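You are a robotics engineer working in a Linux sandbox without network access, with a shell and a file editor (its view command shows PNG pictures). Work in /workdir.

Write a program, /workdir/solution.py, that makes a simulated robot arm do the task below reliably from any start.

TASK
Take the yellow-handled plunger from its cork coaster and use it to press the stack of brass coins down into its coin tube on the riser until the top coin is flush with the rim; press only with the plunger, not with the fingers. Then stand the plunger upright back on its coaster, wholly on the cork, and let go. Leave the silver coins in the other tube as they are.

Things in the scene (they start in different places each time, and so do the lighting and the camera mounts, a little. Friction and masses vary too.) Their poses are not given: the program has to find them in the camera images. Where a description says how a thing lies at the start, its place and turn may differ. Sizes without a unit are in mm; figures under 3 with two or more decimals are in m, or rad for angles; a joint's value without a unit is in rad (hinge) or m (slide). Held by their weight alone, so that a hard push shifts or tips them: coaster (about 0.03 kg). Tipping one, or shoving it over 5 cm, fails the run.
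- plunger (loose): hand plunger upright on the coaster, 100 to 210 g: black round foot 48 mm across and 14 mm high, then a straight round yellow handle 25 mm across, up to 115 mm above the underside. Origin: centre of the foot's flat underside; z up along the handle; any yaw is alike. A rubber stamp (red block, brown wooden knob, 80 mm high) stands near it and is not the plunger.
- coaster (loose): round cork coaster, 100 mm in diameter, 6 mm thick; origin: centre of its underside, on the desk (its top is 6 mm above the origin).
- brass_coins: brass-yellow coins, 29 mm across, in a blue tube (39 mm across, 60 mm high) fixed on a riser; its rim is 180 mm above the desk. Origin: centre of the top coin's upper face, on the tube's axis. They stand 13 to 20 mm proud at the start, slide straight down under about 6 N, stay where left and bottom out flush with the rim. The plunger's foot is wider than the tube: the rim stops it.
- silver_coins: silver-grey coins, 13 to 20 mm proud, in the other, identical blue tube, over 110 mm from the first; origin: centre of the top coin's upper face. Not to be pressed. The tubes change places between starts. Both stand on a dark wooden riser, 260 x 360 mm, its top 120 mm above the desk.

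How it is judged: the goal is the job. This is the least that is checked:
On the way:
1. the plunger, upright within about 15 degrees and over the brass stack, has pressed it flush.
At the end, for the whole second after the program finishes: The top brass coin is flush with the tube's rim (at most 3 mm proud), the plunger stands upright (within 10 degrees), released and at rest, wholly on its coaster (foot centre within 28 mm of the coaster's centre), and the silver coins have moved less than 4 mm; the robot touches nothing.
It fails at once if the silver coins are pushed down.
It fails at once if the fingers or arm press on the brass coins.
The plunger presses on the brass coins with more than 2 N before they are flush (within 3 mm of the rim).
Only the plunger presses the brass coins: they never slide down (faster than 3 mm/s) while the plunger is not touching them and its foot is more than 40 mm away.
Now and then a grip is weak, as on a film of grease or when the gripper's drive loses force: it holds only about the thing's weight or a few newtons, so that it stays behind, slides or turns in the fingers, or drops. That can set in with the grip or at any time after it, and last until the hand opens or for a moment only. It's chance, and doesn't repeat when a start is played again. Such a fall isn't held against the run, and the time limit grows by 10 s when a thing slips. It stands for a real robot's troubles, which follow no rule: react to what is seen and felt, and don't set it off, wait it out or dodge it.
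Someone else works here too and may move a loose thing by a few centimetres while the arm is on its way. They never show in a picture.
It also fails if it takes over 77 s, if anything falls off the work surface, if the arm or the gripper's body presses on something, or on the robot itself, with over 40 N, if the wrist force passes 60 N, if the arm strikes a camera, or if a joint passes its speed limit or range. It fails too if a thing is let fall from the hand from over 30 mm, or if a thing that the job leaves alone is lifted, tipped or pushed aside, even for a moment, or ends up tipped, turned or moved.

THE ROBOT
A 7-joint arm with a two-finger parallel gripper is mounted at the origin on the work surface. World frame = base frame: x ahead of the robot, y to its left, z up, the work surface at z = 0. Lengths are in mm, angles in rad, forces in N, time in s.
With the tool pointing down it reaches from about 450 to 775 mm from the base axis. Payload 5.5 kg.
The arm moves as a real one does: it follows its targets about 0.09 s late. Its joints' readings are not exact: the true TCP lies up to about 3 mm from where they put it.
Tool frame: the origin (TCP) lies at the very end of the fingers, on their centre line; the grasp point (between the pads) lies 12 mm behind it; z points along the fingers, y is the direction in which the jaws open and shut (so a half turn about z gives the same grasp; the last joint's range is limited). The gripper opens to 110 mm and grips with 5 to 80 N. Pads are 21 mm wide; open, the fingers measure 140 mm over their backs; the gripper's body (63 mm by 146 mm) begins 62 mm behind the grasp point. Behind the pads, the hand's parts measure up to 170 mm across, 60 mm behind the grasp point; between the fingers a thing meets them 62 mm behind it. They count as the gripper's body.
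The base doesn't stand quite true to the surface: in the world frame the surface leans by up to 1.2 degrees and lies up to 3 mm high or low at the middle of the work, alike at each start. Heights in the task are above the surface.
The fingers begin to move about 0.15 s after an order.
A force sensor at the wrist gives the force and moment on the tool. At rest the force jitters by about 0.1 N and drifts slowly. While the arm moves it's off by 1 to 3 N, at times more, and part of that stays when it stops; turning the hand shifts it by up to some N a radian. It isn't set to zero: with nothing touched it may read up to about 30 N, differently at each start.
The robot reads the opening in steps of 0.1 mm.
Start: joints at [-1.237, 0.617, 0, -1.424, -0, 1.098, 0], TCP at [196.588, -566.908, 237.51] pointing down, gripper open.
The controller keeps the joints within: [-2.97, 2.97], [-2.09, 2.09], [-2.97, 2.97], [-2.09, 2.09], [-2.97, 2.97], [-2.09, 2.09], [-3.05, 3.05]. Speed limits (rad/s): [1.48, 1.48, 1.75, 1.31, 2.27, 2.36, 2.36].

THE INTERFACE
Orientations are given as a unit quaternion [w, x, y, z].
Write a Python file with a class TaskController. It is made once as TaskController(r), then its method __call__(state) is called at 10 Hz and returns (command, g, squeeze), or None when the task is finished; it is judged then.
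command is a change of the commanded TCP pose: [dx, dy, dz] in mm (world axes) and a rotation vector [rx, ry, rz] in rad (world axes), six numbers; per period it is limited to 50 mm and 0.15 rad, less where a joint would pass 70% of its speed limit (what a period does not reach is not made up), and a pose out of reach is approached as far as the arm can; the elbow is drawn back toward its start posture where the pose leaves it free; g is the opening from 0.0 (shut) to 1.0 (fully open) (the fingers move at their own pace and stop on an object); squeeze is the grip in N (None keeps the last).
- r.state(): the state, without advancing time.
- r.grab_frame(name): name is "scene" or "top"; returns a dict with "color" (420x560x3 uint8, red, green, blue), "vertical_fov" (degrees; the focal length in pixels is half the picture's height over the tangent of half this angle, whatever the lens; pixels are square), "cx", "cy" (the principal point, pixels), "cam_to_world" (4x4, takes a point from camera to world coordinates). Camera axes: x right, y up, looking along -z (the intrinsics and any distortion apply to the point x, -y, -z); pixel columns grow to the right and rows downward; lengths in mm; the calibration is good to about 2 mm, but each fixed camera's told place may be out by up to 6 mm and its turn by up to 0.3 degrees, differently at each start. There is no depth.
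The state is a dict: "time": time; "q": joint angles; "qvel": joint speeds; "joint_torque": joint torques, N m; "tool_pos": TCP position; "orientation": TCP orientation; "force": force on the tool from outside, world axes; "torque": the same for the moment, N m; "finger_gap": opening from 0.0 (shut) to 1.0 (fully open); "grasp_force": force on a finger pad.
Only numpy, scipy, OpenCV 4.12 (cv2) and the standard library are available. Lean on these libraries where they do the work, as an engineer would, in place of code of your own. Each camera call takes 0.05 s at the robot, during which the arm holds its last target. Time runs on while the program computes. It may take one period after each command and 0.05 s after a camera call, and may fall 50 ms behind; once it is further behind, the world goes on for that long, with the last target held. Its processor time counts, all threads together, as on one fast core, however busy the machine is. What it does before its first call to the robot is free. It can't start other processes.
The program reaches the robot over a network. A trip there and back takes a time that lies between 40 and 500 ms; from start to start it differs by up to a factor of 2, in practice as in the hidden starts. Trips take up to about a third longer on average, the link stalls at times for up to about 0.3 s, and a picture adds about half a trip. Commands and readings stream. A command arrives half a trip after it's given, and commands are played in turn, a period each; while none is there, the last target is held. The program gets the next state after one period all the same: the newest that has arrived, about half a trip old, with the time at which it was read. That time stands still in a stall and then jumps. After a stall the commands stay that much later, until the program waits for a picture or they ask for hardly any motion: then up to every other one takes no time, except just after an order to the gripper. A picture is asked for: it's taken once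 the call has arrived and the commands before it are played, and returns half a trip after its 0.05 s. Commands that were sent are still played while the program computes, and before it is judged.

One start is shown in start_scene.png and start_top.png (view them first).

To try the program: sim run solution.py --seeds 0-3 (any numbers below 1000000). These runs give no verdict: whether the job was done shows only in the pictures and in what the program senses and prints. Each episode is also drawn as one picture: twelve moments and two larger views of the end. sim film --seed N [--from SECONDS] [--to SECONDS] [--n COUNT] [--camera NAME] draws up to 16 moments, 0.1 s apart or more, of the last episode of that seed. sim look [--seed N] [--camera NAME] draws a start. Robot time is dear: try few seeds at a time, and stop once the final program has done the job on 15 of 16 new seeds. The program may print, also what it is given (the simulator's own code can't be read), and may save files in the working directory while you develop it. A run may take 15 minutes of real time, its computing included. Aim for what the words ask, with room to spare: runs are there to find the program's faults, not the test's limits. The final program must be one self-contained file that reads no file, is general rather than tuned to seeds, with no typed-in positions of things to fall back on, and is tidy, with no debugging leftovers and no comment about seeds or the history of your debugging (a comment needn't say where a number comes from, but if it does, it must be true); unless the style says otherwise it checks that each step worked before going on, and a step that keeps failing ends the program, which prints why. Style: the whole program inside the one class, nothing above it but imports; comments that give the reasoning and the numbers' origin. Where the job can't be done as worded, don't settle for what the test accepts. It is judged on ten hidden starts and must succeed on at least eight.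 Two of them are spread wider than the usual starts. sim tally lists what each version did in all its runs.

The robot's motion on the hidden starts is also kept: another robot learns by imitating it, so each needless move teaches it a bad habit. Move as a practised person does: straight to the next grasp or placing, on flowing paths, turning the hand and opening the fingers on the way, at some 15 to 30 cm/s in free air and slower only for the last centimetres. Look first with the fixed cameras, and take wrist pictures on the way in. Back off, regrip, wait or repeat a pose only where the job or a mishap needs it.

View /workdir/start_scene.png

View /workdir/start_top.png

```bash
cd /workdir; ls -la; sim --help; python3 -V; nproc
```

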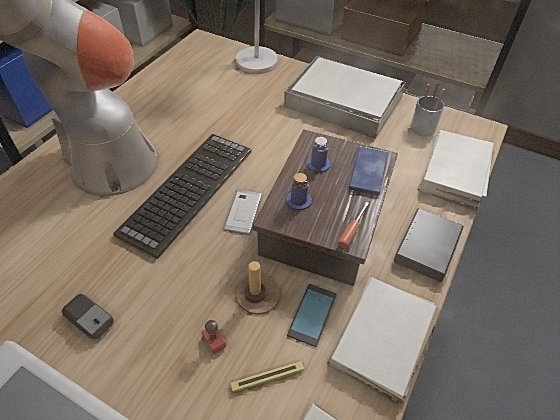

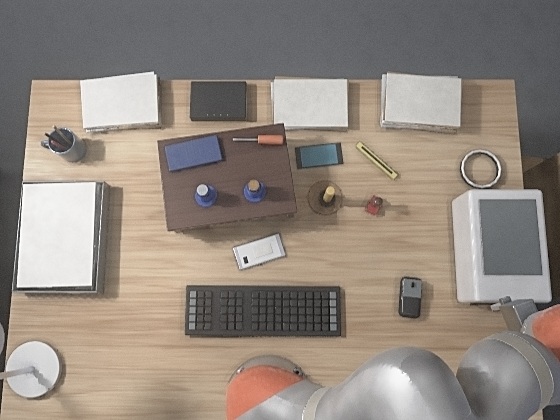

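```text
total 720
drwxr-xr-x  3 agent agent   4096 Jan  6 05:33 .
drwxr-xr-x 23 root  root    4096 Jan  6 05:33 ..
drwxr-xr-x  2 agent agent   4096 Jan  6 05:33 pics
-rw-r--r--  1 agent agent 386610 Jan  1  1970 start_scene.png
-rw-r--r--  1 agent agent 334038 Jan  1  1970 start_top.png
usage: sim [-h] {run,look,film,tally} ...

positional arguments:
  {run,look,film,tally}

options:
  -h, --help            show this help message and exit
Python 3.13.15
4
```

```bash
cd /workdir; for c in run look film tally; do sim $c --help; done; ls pics; sim look --seed 1; sim look --seed 2 --camera top; ls pics
```

```text
usage: sim run [-h] [--seeds SEEDS] [--film] program

positional arguments:
  program

options:
  -h, --help     show this help message and exit
  --seeds SEEDS
  --film
usage: sim look [-h] [--seed SEED] [--camera CAMERA]

options:
  -h, --help       show this help message and exit
  --seed SEED
  --camera CAMERA
usage: sim film [-h] [--seed SEED] [--from START] [--to STOP] [--n N]
                [--camera CAMERA]

options:
  -h, --help       show this help message and exit
  --seed SEED
  --from START
  --to STOP
  --n N
  --camera CAMERA
usage: sim tally [-h] [program]

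positional arguments:
  program

options:
  -h, --help  show this help message and exit
picture: /workdir/pics/look_1.png
picture: /workdir/pics/look_2.png
look_1.png
look_2.png
```

View /workdir/pics/look_1.png

View /workdir/pics/look_2.png

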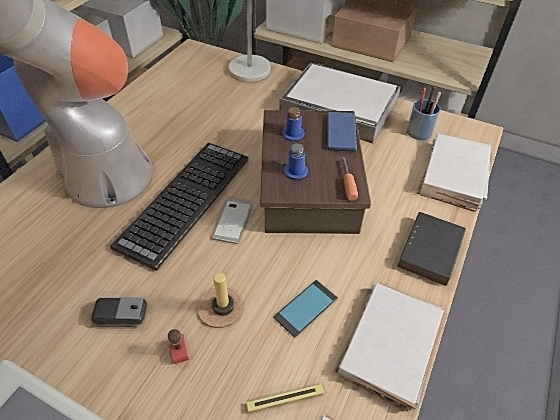

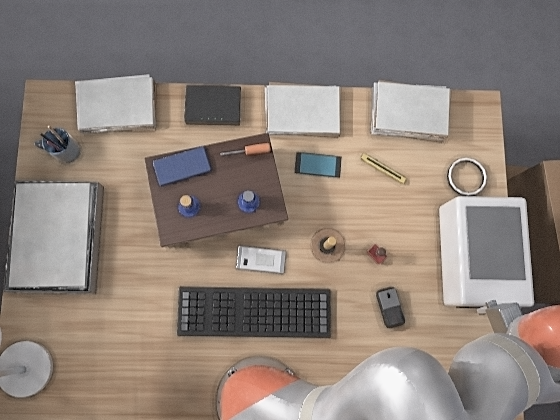

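```bash
cd /workdir; mkdir -p data; cat > probe.py <<'E'
import numpy as np, pickle, time, os
class TaskController:
    def __init__(s, r):
        s.r=r
    def __call__(s, st):
        out={'st':st}
        for k in range(2):
            for n in ('scene','top'):
                out[n+str(k)]=s.r.grab_frame(n)
                print(n, s.r.state()['time'])
        print(st)
        for n in ('scene','top'):
            print({k:v for k,v in out[n+'0'].items() if k!='color'})
        pickle.dump(out,open('/workdir/data/p_%d.pkl'%time.time_ns(),'wb'))
        return None
E
sim run probe.py --seeds 0-1; ls data
```

```text
seed 0: ran (2.69 s)
  peaks (forces smoothed over 0.04 s; joint_speed as a share of its limit): {'wrist_N': 0.04, 'joint_speed': 0.0}
  printed:
    scene 0.25
    top 0.5833
    scene 0.95
    top 1.3
    {'time': 0.0, 'q': array([-1.23700867e+00,  6.17295337e-01,  1.66798260e-05, -1.42439632e+00,
           -1.15266073e-07,  1.09827800e+00,  1.64641359e-05]), 'qvel': array([-0.00330426, -0.00172801, -0.00254639, -0.00039083,  0.00147979,
            0.0053625 ,  0.00054479]), 'joint_torque': array([ 3.23747549e-02, -6.08241543e+01, -4.80410683e-01,  2.44001660e+01,
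           -6.30018482e-01,  7.66302568e-02,  4.27380761e-02]), 'tool_pos': array([ 196.59447164, -566.91440912,  237.51436681]), 'orientation': array([ 6.63942033e-04,  5.79818179e-01,  8.14745494e-01, -4.66619646e-04]), 'force': array([  3.86988722,   7.45284125, -12.48446032]), 'torque': array([ 0.25638865, -0.25458556, -0.07466949]), 'grasp_force': 0.0, 'finger_gap': 1.0001357466063348}
    {'vertical_fov': 48.640845519694246, 'cx': 272.2852838274664, 'cy': 204.47733181420304, 'cam_to_world': array([[ 8.81801023e-01, -3.64067458e-01,  2.99803006e-01,
             8.32695703e+02],
           [ 4.71606070e-01,  6.85844927e-01, -5.54260273e-01,
            -5.87983622e+02],
           [-3.83024184e-03,  6.30136193e-01,  7.76475181e-01,
             9.65531468e+02],
           [ 0.00000000e+00,  0.00000000e+00,  0.00000000e+00,
             1.00000000e+00]])}
    {'vertical_fov': 43.24779106630808, 'cx': 266.50666011375637, 'cy': 209.8223608267439, 'cam_to_world': array([[-7.33585802e-03,  9.81160812e-01, -1.93053481e-01,
             2.47039940e+02],
           [-9.99811011e-01, -3.72084736e-03,  1.90813550e-02,
             1.95821233e+01],
           [ 1.80035552e-02,  1.93156974e-01,  9.81002679e-01,
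             1.54388155e+03],
           [ 0.00000000e+00,  0.00000000e+00,  0.00000000e+00,
             1.00000000e+00]])}
seed 1: ran (2.67 s)
  peaks (forces smoothed over 0.04 s; joint_speed as a share of its limit): {'wrist_N': 0.04, 'joint_speed': 0.0}
  printed:
    scene 0.2417
    top 0.5583
    scene 0.9167
    top 1.275
    {'time': 0.0, 'q': array([-1.23699810e+00,  6.17305025e-01,  1.93814740e-06, -1.42440684e+00,
            2.87080615e-06,  1.09830596e+00, -4.42948040e-06]), 'qvel': array([-0.00283754, -0.0005427 ,  0.00354294,  0.00237029,  0.00188043,
            0.00293983,  0.00145919]), 'joint_torque': array([ 3.86073546e-02, -6.07777779e+01, -4.58115827e-01,  2.44553720e+01,
           -5.88706919e-01,  9.44420670e-02,  4.20119454e-02]), 'tool_pos': array([ 196.58878533, -566.90155708,  237.5047859 ]), 'orientation': array([ 6.42611260e-04,  5.79810820e-01,  8.14750755e-01, -4.55054929e-04]), 'force': array([ 1.11397295, -7.0943747 , -3.21899995]), 'torque': array([-0.08561298, -0.01695986, -0.01097951]), 'grasp_force': 0.0, 'finger_gap': 1.0001357466063348}
    {'vertical_fov': 48.640845519694246, 'cx': 272.2852838274664, 'cy': 204.47733181420304, 'cam_to_world': array([[ 8.86414379e-01, -3.48853703e-01,  3.04254240e-01,
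             8.35666589e+02],
           [ 4.62883487e-01,  6.63901062e-01, -5.87345092e-01,
            -6.10051153e+02],
           [ 2.90279750e-03,  6.61465399e-01,  7.49970066e-01,
             9.27542548e+02],
           [ 0.00000000e+00,  0.00000000e+00,  0.00000000e+00,
             1.00000000e+00]])}
    {'vertical_fov': 43.24779106630808, 'cx': 266.50666011375637, 'cy': 209.8223608267439, 'cam_to_world': array([[-1.98214359e-02,  9.79729256e-01, -1.99343159e-01,
             2.29436653e+02],
           [-9.99738103e-01, -1.71411387e-02,  1.51626455e-02,
             3.05129865e+01],
           [ 1.14383186e-02,  1.99591497e-01,  9.79812431e-01,
             1.56467526e+03],
           [ 0.00000000e+00,  0.00000000e+00,  0.00000000e+00,
             1.00000000e+00]])}
2 run
p_1799213663753272830.pkl
p_1799213664388219394.pkl
```

```bash
cd /workdir; cat > probe.py <<'E'
import numpy as np, pickle, time, os
class TaskController:
    def __init__(s, r):
        s.r=r
    def __call__(s, st):
        out={'st':st}
        for n in ('scene','top'):
            out[n+'0']=s.r.grab_frame(n)
        print(s.r.state()['time'])
        pickle.dump(out,open('/workdir/data/p_%d.pkl'%time.time_ns(),'wb'))
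        return None
E
sim run probe.py --seeds 2-19 | grep -v peaks | tr '\n' ' '; ls data
cat > view.py <<'E'
import pickle,glob,cv2,numpy as np
fs=sorted(glob.glob('data/p_*.pkl'))
D=[pickle.load(open(f,'rb')) for f in fs]
for n,(y0,y1,x0,x1) in (('scene',(80,400,130,450)),('top',(90,330,120,440))):
    ims=[d[n+'0']['color'][y0:y1,x0:x1,::-1] for d in D]
    cv2.imwrite('m_%s.png'%n,np.vstack([np.hstack(ims[i:i+5]) for i in range(0,20,5)]))
E
python3 view.py
```

View /workdir/m_scene.png

View /workdir/m_top.png

```text
seed 2: ran (2.16 s)   printed:     0.7333 seed 3: ran (2.17 s)   printed:     0.7167 seed 4: ran (1.93 s)   printed:     0.5583 seed 5: ran (1.91 s)   printed:     0.5417 seed 6: ran (1.95 s)   printed:     0.5583 seed 7: ran (2.02 s)   printed:     0.6167 seed 8: ran (2.17 s)   printed:     0.7333 seed 9: ran (1.91 s)   printed:     0.5333 seed 10: ran (1.92 s)   printed:     0.5333 seed 11: ran (1.91 s)   printed:     0.5083 seed 12: ran (2.06 s)   printed:     0.65 seed 13: ran (1.91 s)   printed:     0.5167 seed 14: ran (1.83 s)   printed:     0.4667 seed 15: ran (2.14 s)   printed:     0.725 seed 16: ran (2.03 s)   printed:     0.6167 seed 17: ran (2.07 s)   printed:     0.6417 seed 18: ran (2.0 s)   printed:     0.6083 seed 19: ran (2.13 s)   printed:     0.7 18 run p_1799213663753272830.pkl
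p_1799213664388219394.pkl
p_1799213674733924004.pkl
p_1799213675299034018.pkl
p_1799213675358382431.pkl
p_1799213675467140958.pkl
p_1799213676890470246.pkl
p_1799213677648235078.pkl
p_1799213677661795408.pkl
p_1799213677841547477.pkl
p_1799213679095549174.pkl
p_1799213679800575238.pkl
p_1799213679856001428.pkl
p_1799213680098504001.pkl
p_1799213681339508529.pkl
p_1799213681986011231.pkl
p_1799213682066036318.pkl
p_1799213682383825726.pkl
p_1799213683241419869.pkl
p_1799213683846297882.pkl
```

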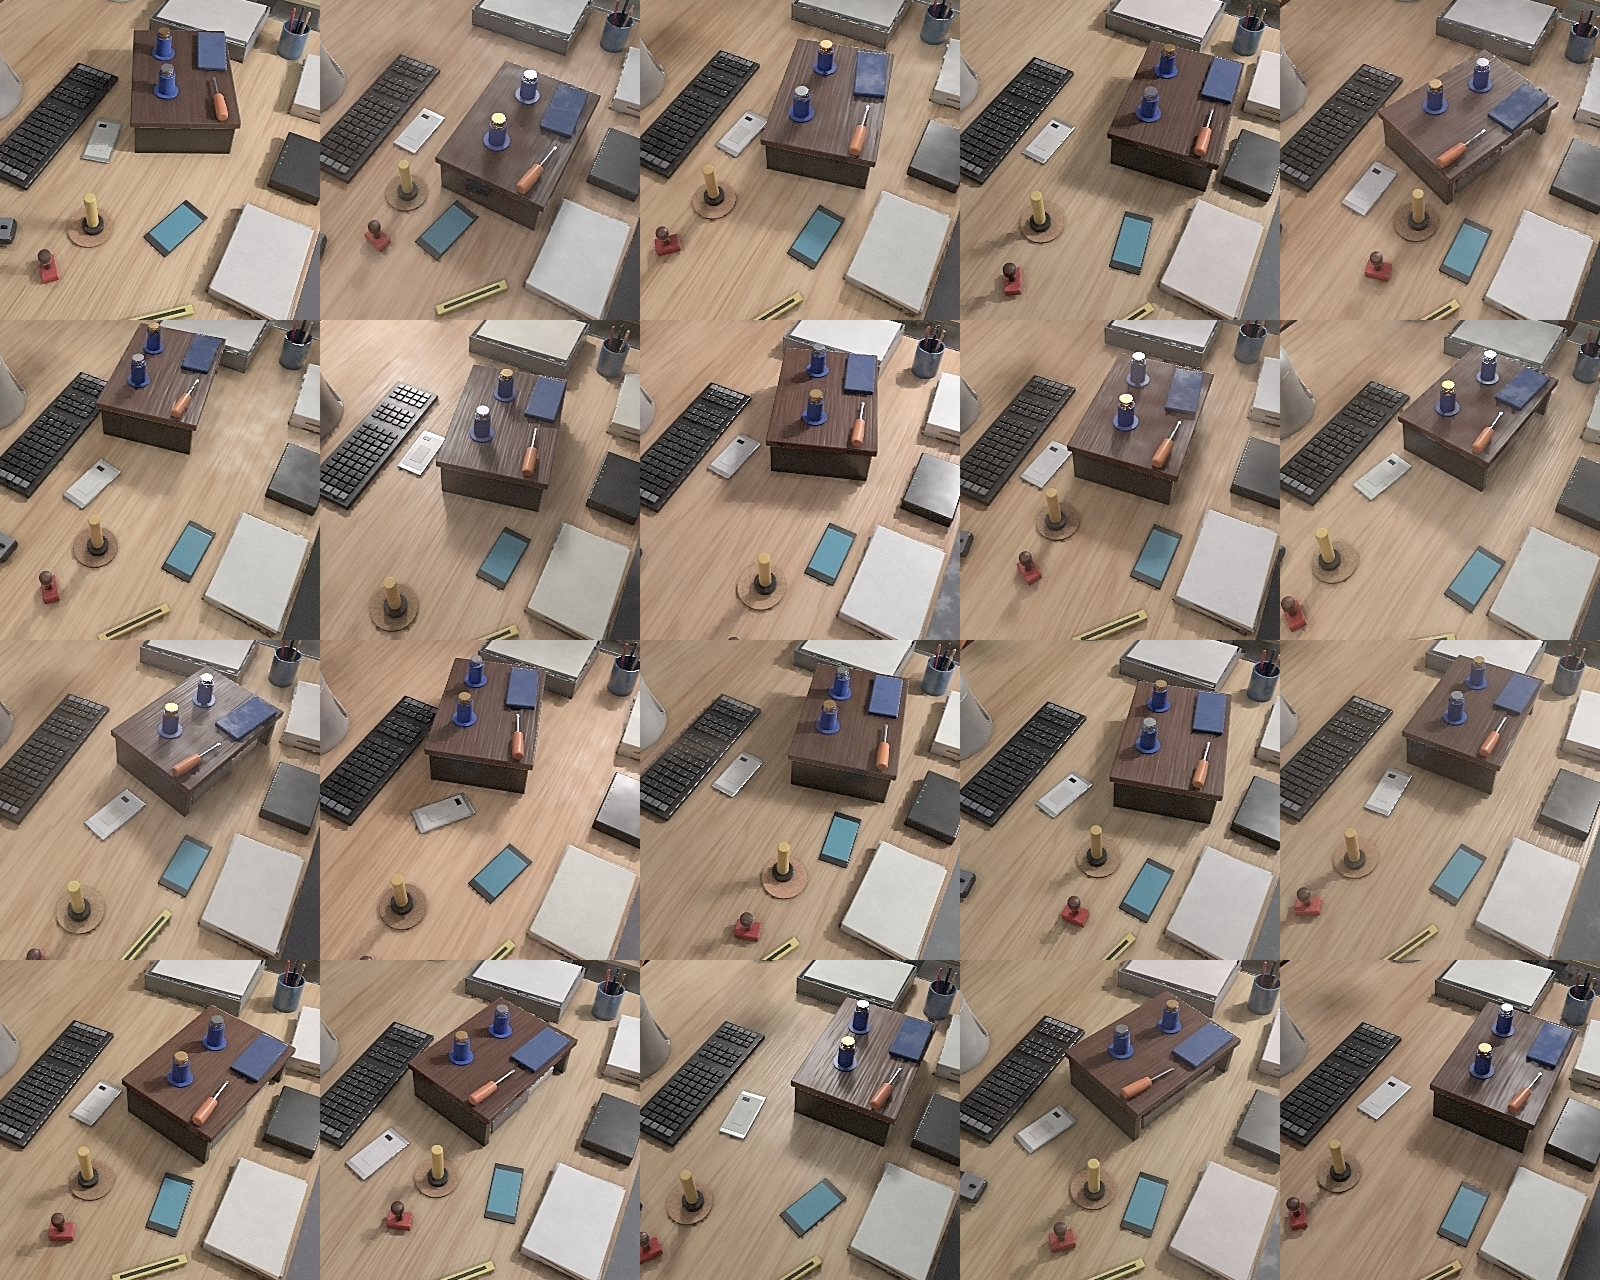

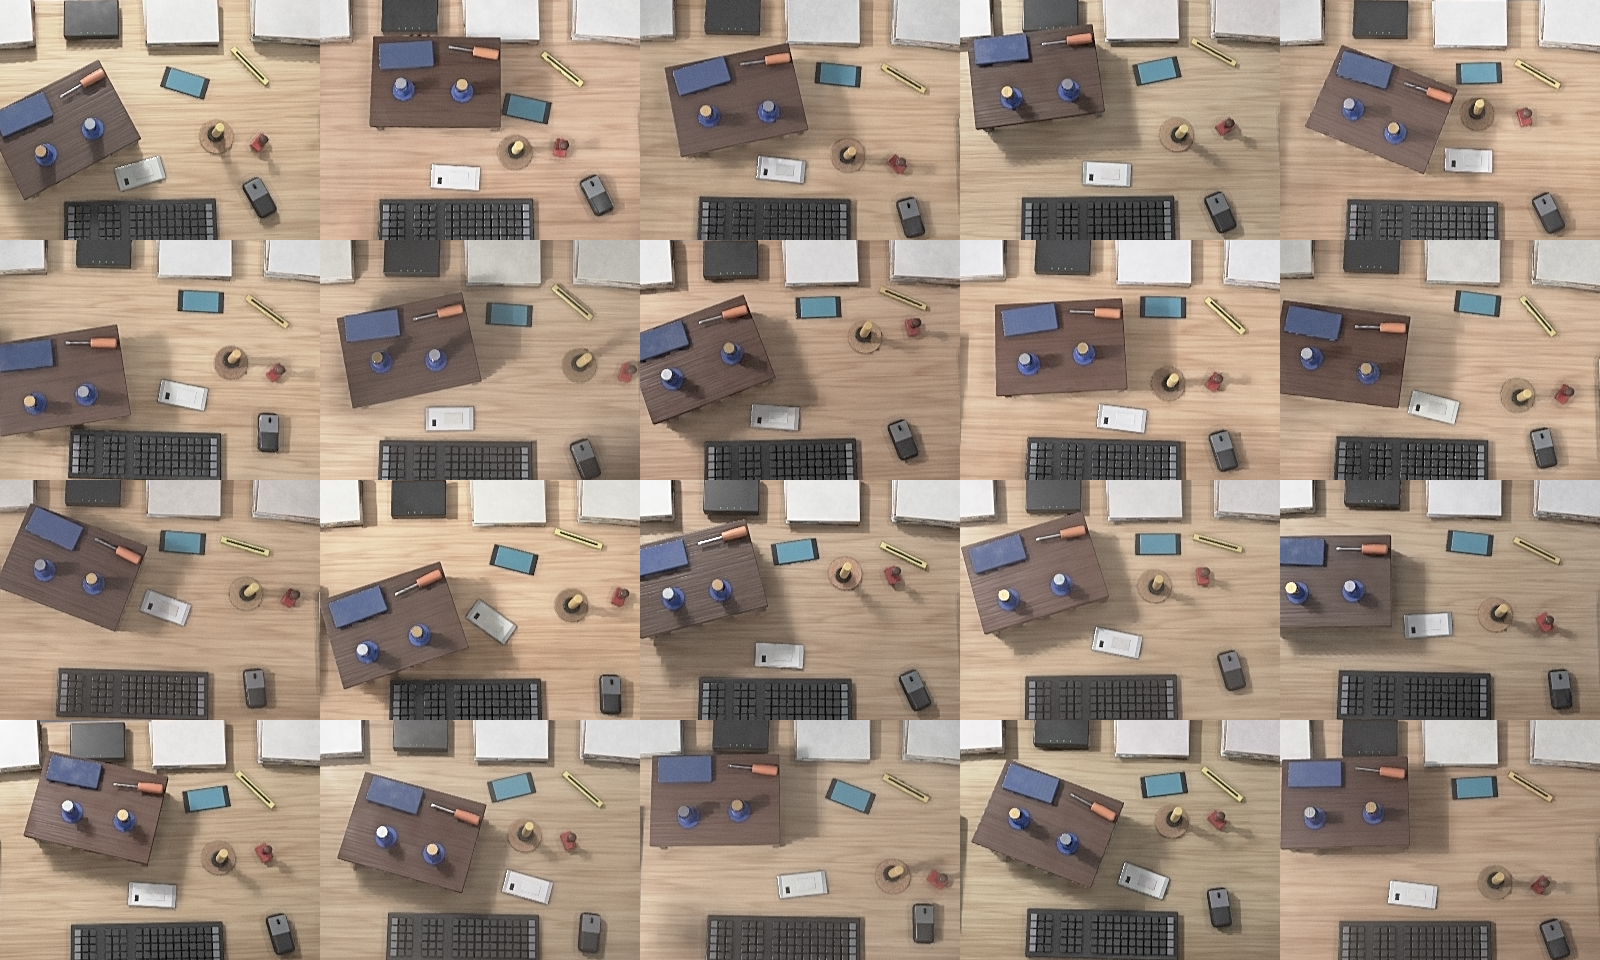

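```bash
cd /workdir; cat > common.py <<'E'
import pickle,glob,cv2,numpy as np
def load(p='data/p_*.pkl'): return [pickle.load(open(f,'rb')) for f in sorted(glob.glob(p))]
def proj(fr,P):
    T=np.array(fr['cam_to_world']); f=210/np.tan(np.radians(fr['vertical_fov'])/2)
    c=(np.asarray(P,float)-T[:3,3])@T[:3,:3]
    return np.stack([fr['cx']+f*c[...,0]/-c[...,2], fr['cy']-f*c[...,1]/-c[...,2]],-1)
def back(fr,uv,z):
    T=np.array(fr['cam_to_world']); f=210/np.tan(np.radians(fr['vertical_fov'])/2)
    d=T[:3,:3]@np.array([(uv[0]-fr['cx'])/f,-(uv[1]-fr['cy'])/f,-1])
    return T[:3,3]+d*(z-T[2,3])/d[2]
def crop(fr,P,h=28,s=6):
    u,v=np.round(proj(fr,P)).astype(int)
    im=cv2.copyMakeBorder(fr['color'],h,h,h,h,0)[v:v+2*h,u:u+2*h,::-1]
    return cv2.resize(im,None,fx=s,fy=s,interpolation=cv2.INTER_CUBIC)
E
cat > view.py <<'E'
from common import *
D=load()
pl=[(217,135),(516-320,150),(848-640,155),(1177-960,134),(1477-1280,114),(231,362-240),(580-320,364-240),(865-640,337-240)]
tb=[(45,155),(462-320,90),(709-640,115),(1011-960,98),(1395-1280,132),(35,404-240),(380-320,362-240),(731-640,353-240)]
rows=[]
for lst,z,dz in ((pl,10,40),(tb,160,0)):
  for n in('scene','top'):
    r=[]
    for i in (0,1,3,4,6):
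        d=D[i];P=back(d['top0'],(lst[i][0]+120,lst[i][1]+90),z);print(P)
        r.append(crop(d[n+'0'],P+[0,0,dz],h=34 if n=='scene' else 22.0.__int__(),s=1))
        r[-1]=cv2.resize(r[-1],(340,340),interpolation=cv2.INTER_CUBIC)
    rows.append(np.hstack(r))
cv2.imwrite('m.png',np.vstack(rows))
E
python3 view.py
```

View /workdir/m.png

```text
[ 495.87144112 -202.85181014   10.        ]
[ 458.4231604  -154.32295915   10.        ]
[ 493.5010903  -217.10380368   10.        ]
[ 568.80349952 -141.75195083   10.        ]
[ 544.05891363 -351.71017971   10.        ]
[ 495.87144112 -202.85181014   10.        ]
[ 458.4231604  -154.32295915   10.        ]
[ 493.5010903  -217.10380368   10.        ]
[ 568.80349952 -141.75195083   10.        ]
[ 544.05891363 -351.71017971   10.        ]
[424.32328977 281.08223265 160.        ]
[601.253528     4.19934142 160.        ]
[572.02546191 252.73915121 160.        ]
[483.56801053  95.43759176 160.        ]
[513.87457919 220.97442278 160.        ]
[424.32328977 281.08223265 160.        ]
[601.253528     4.19934142 160.        ]
[572.02546191 252.73915121 160.        ]
[483.56801053  95.43759176 160.        ]
[513.87457919 220.97442278 160.        ]
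```

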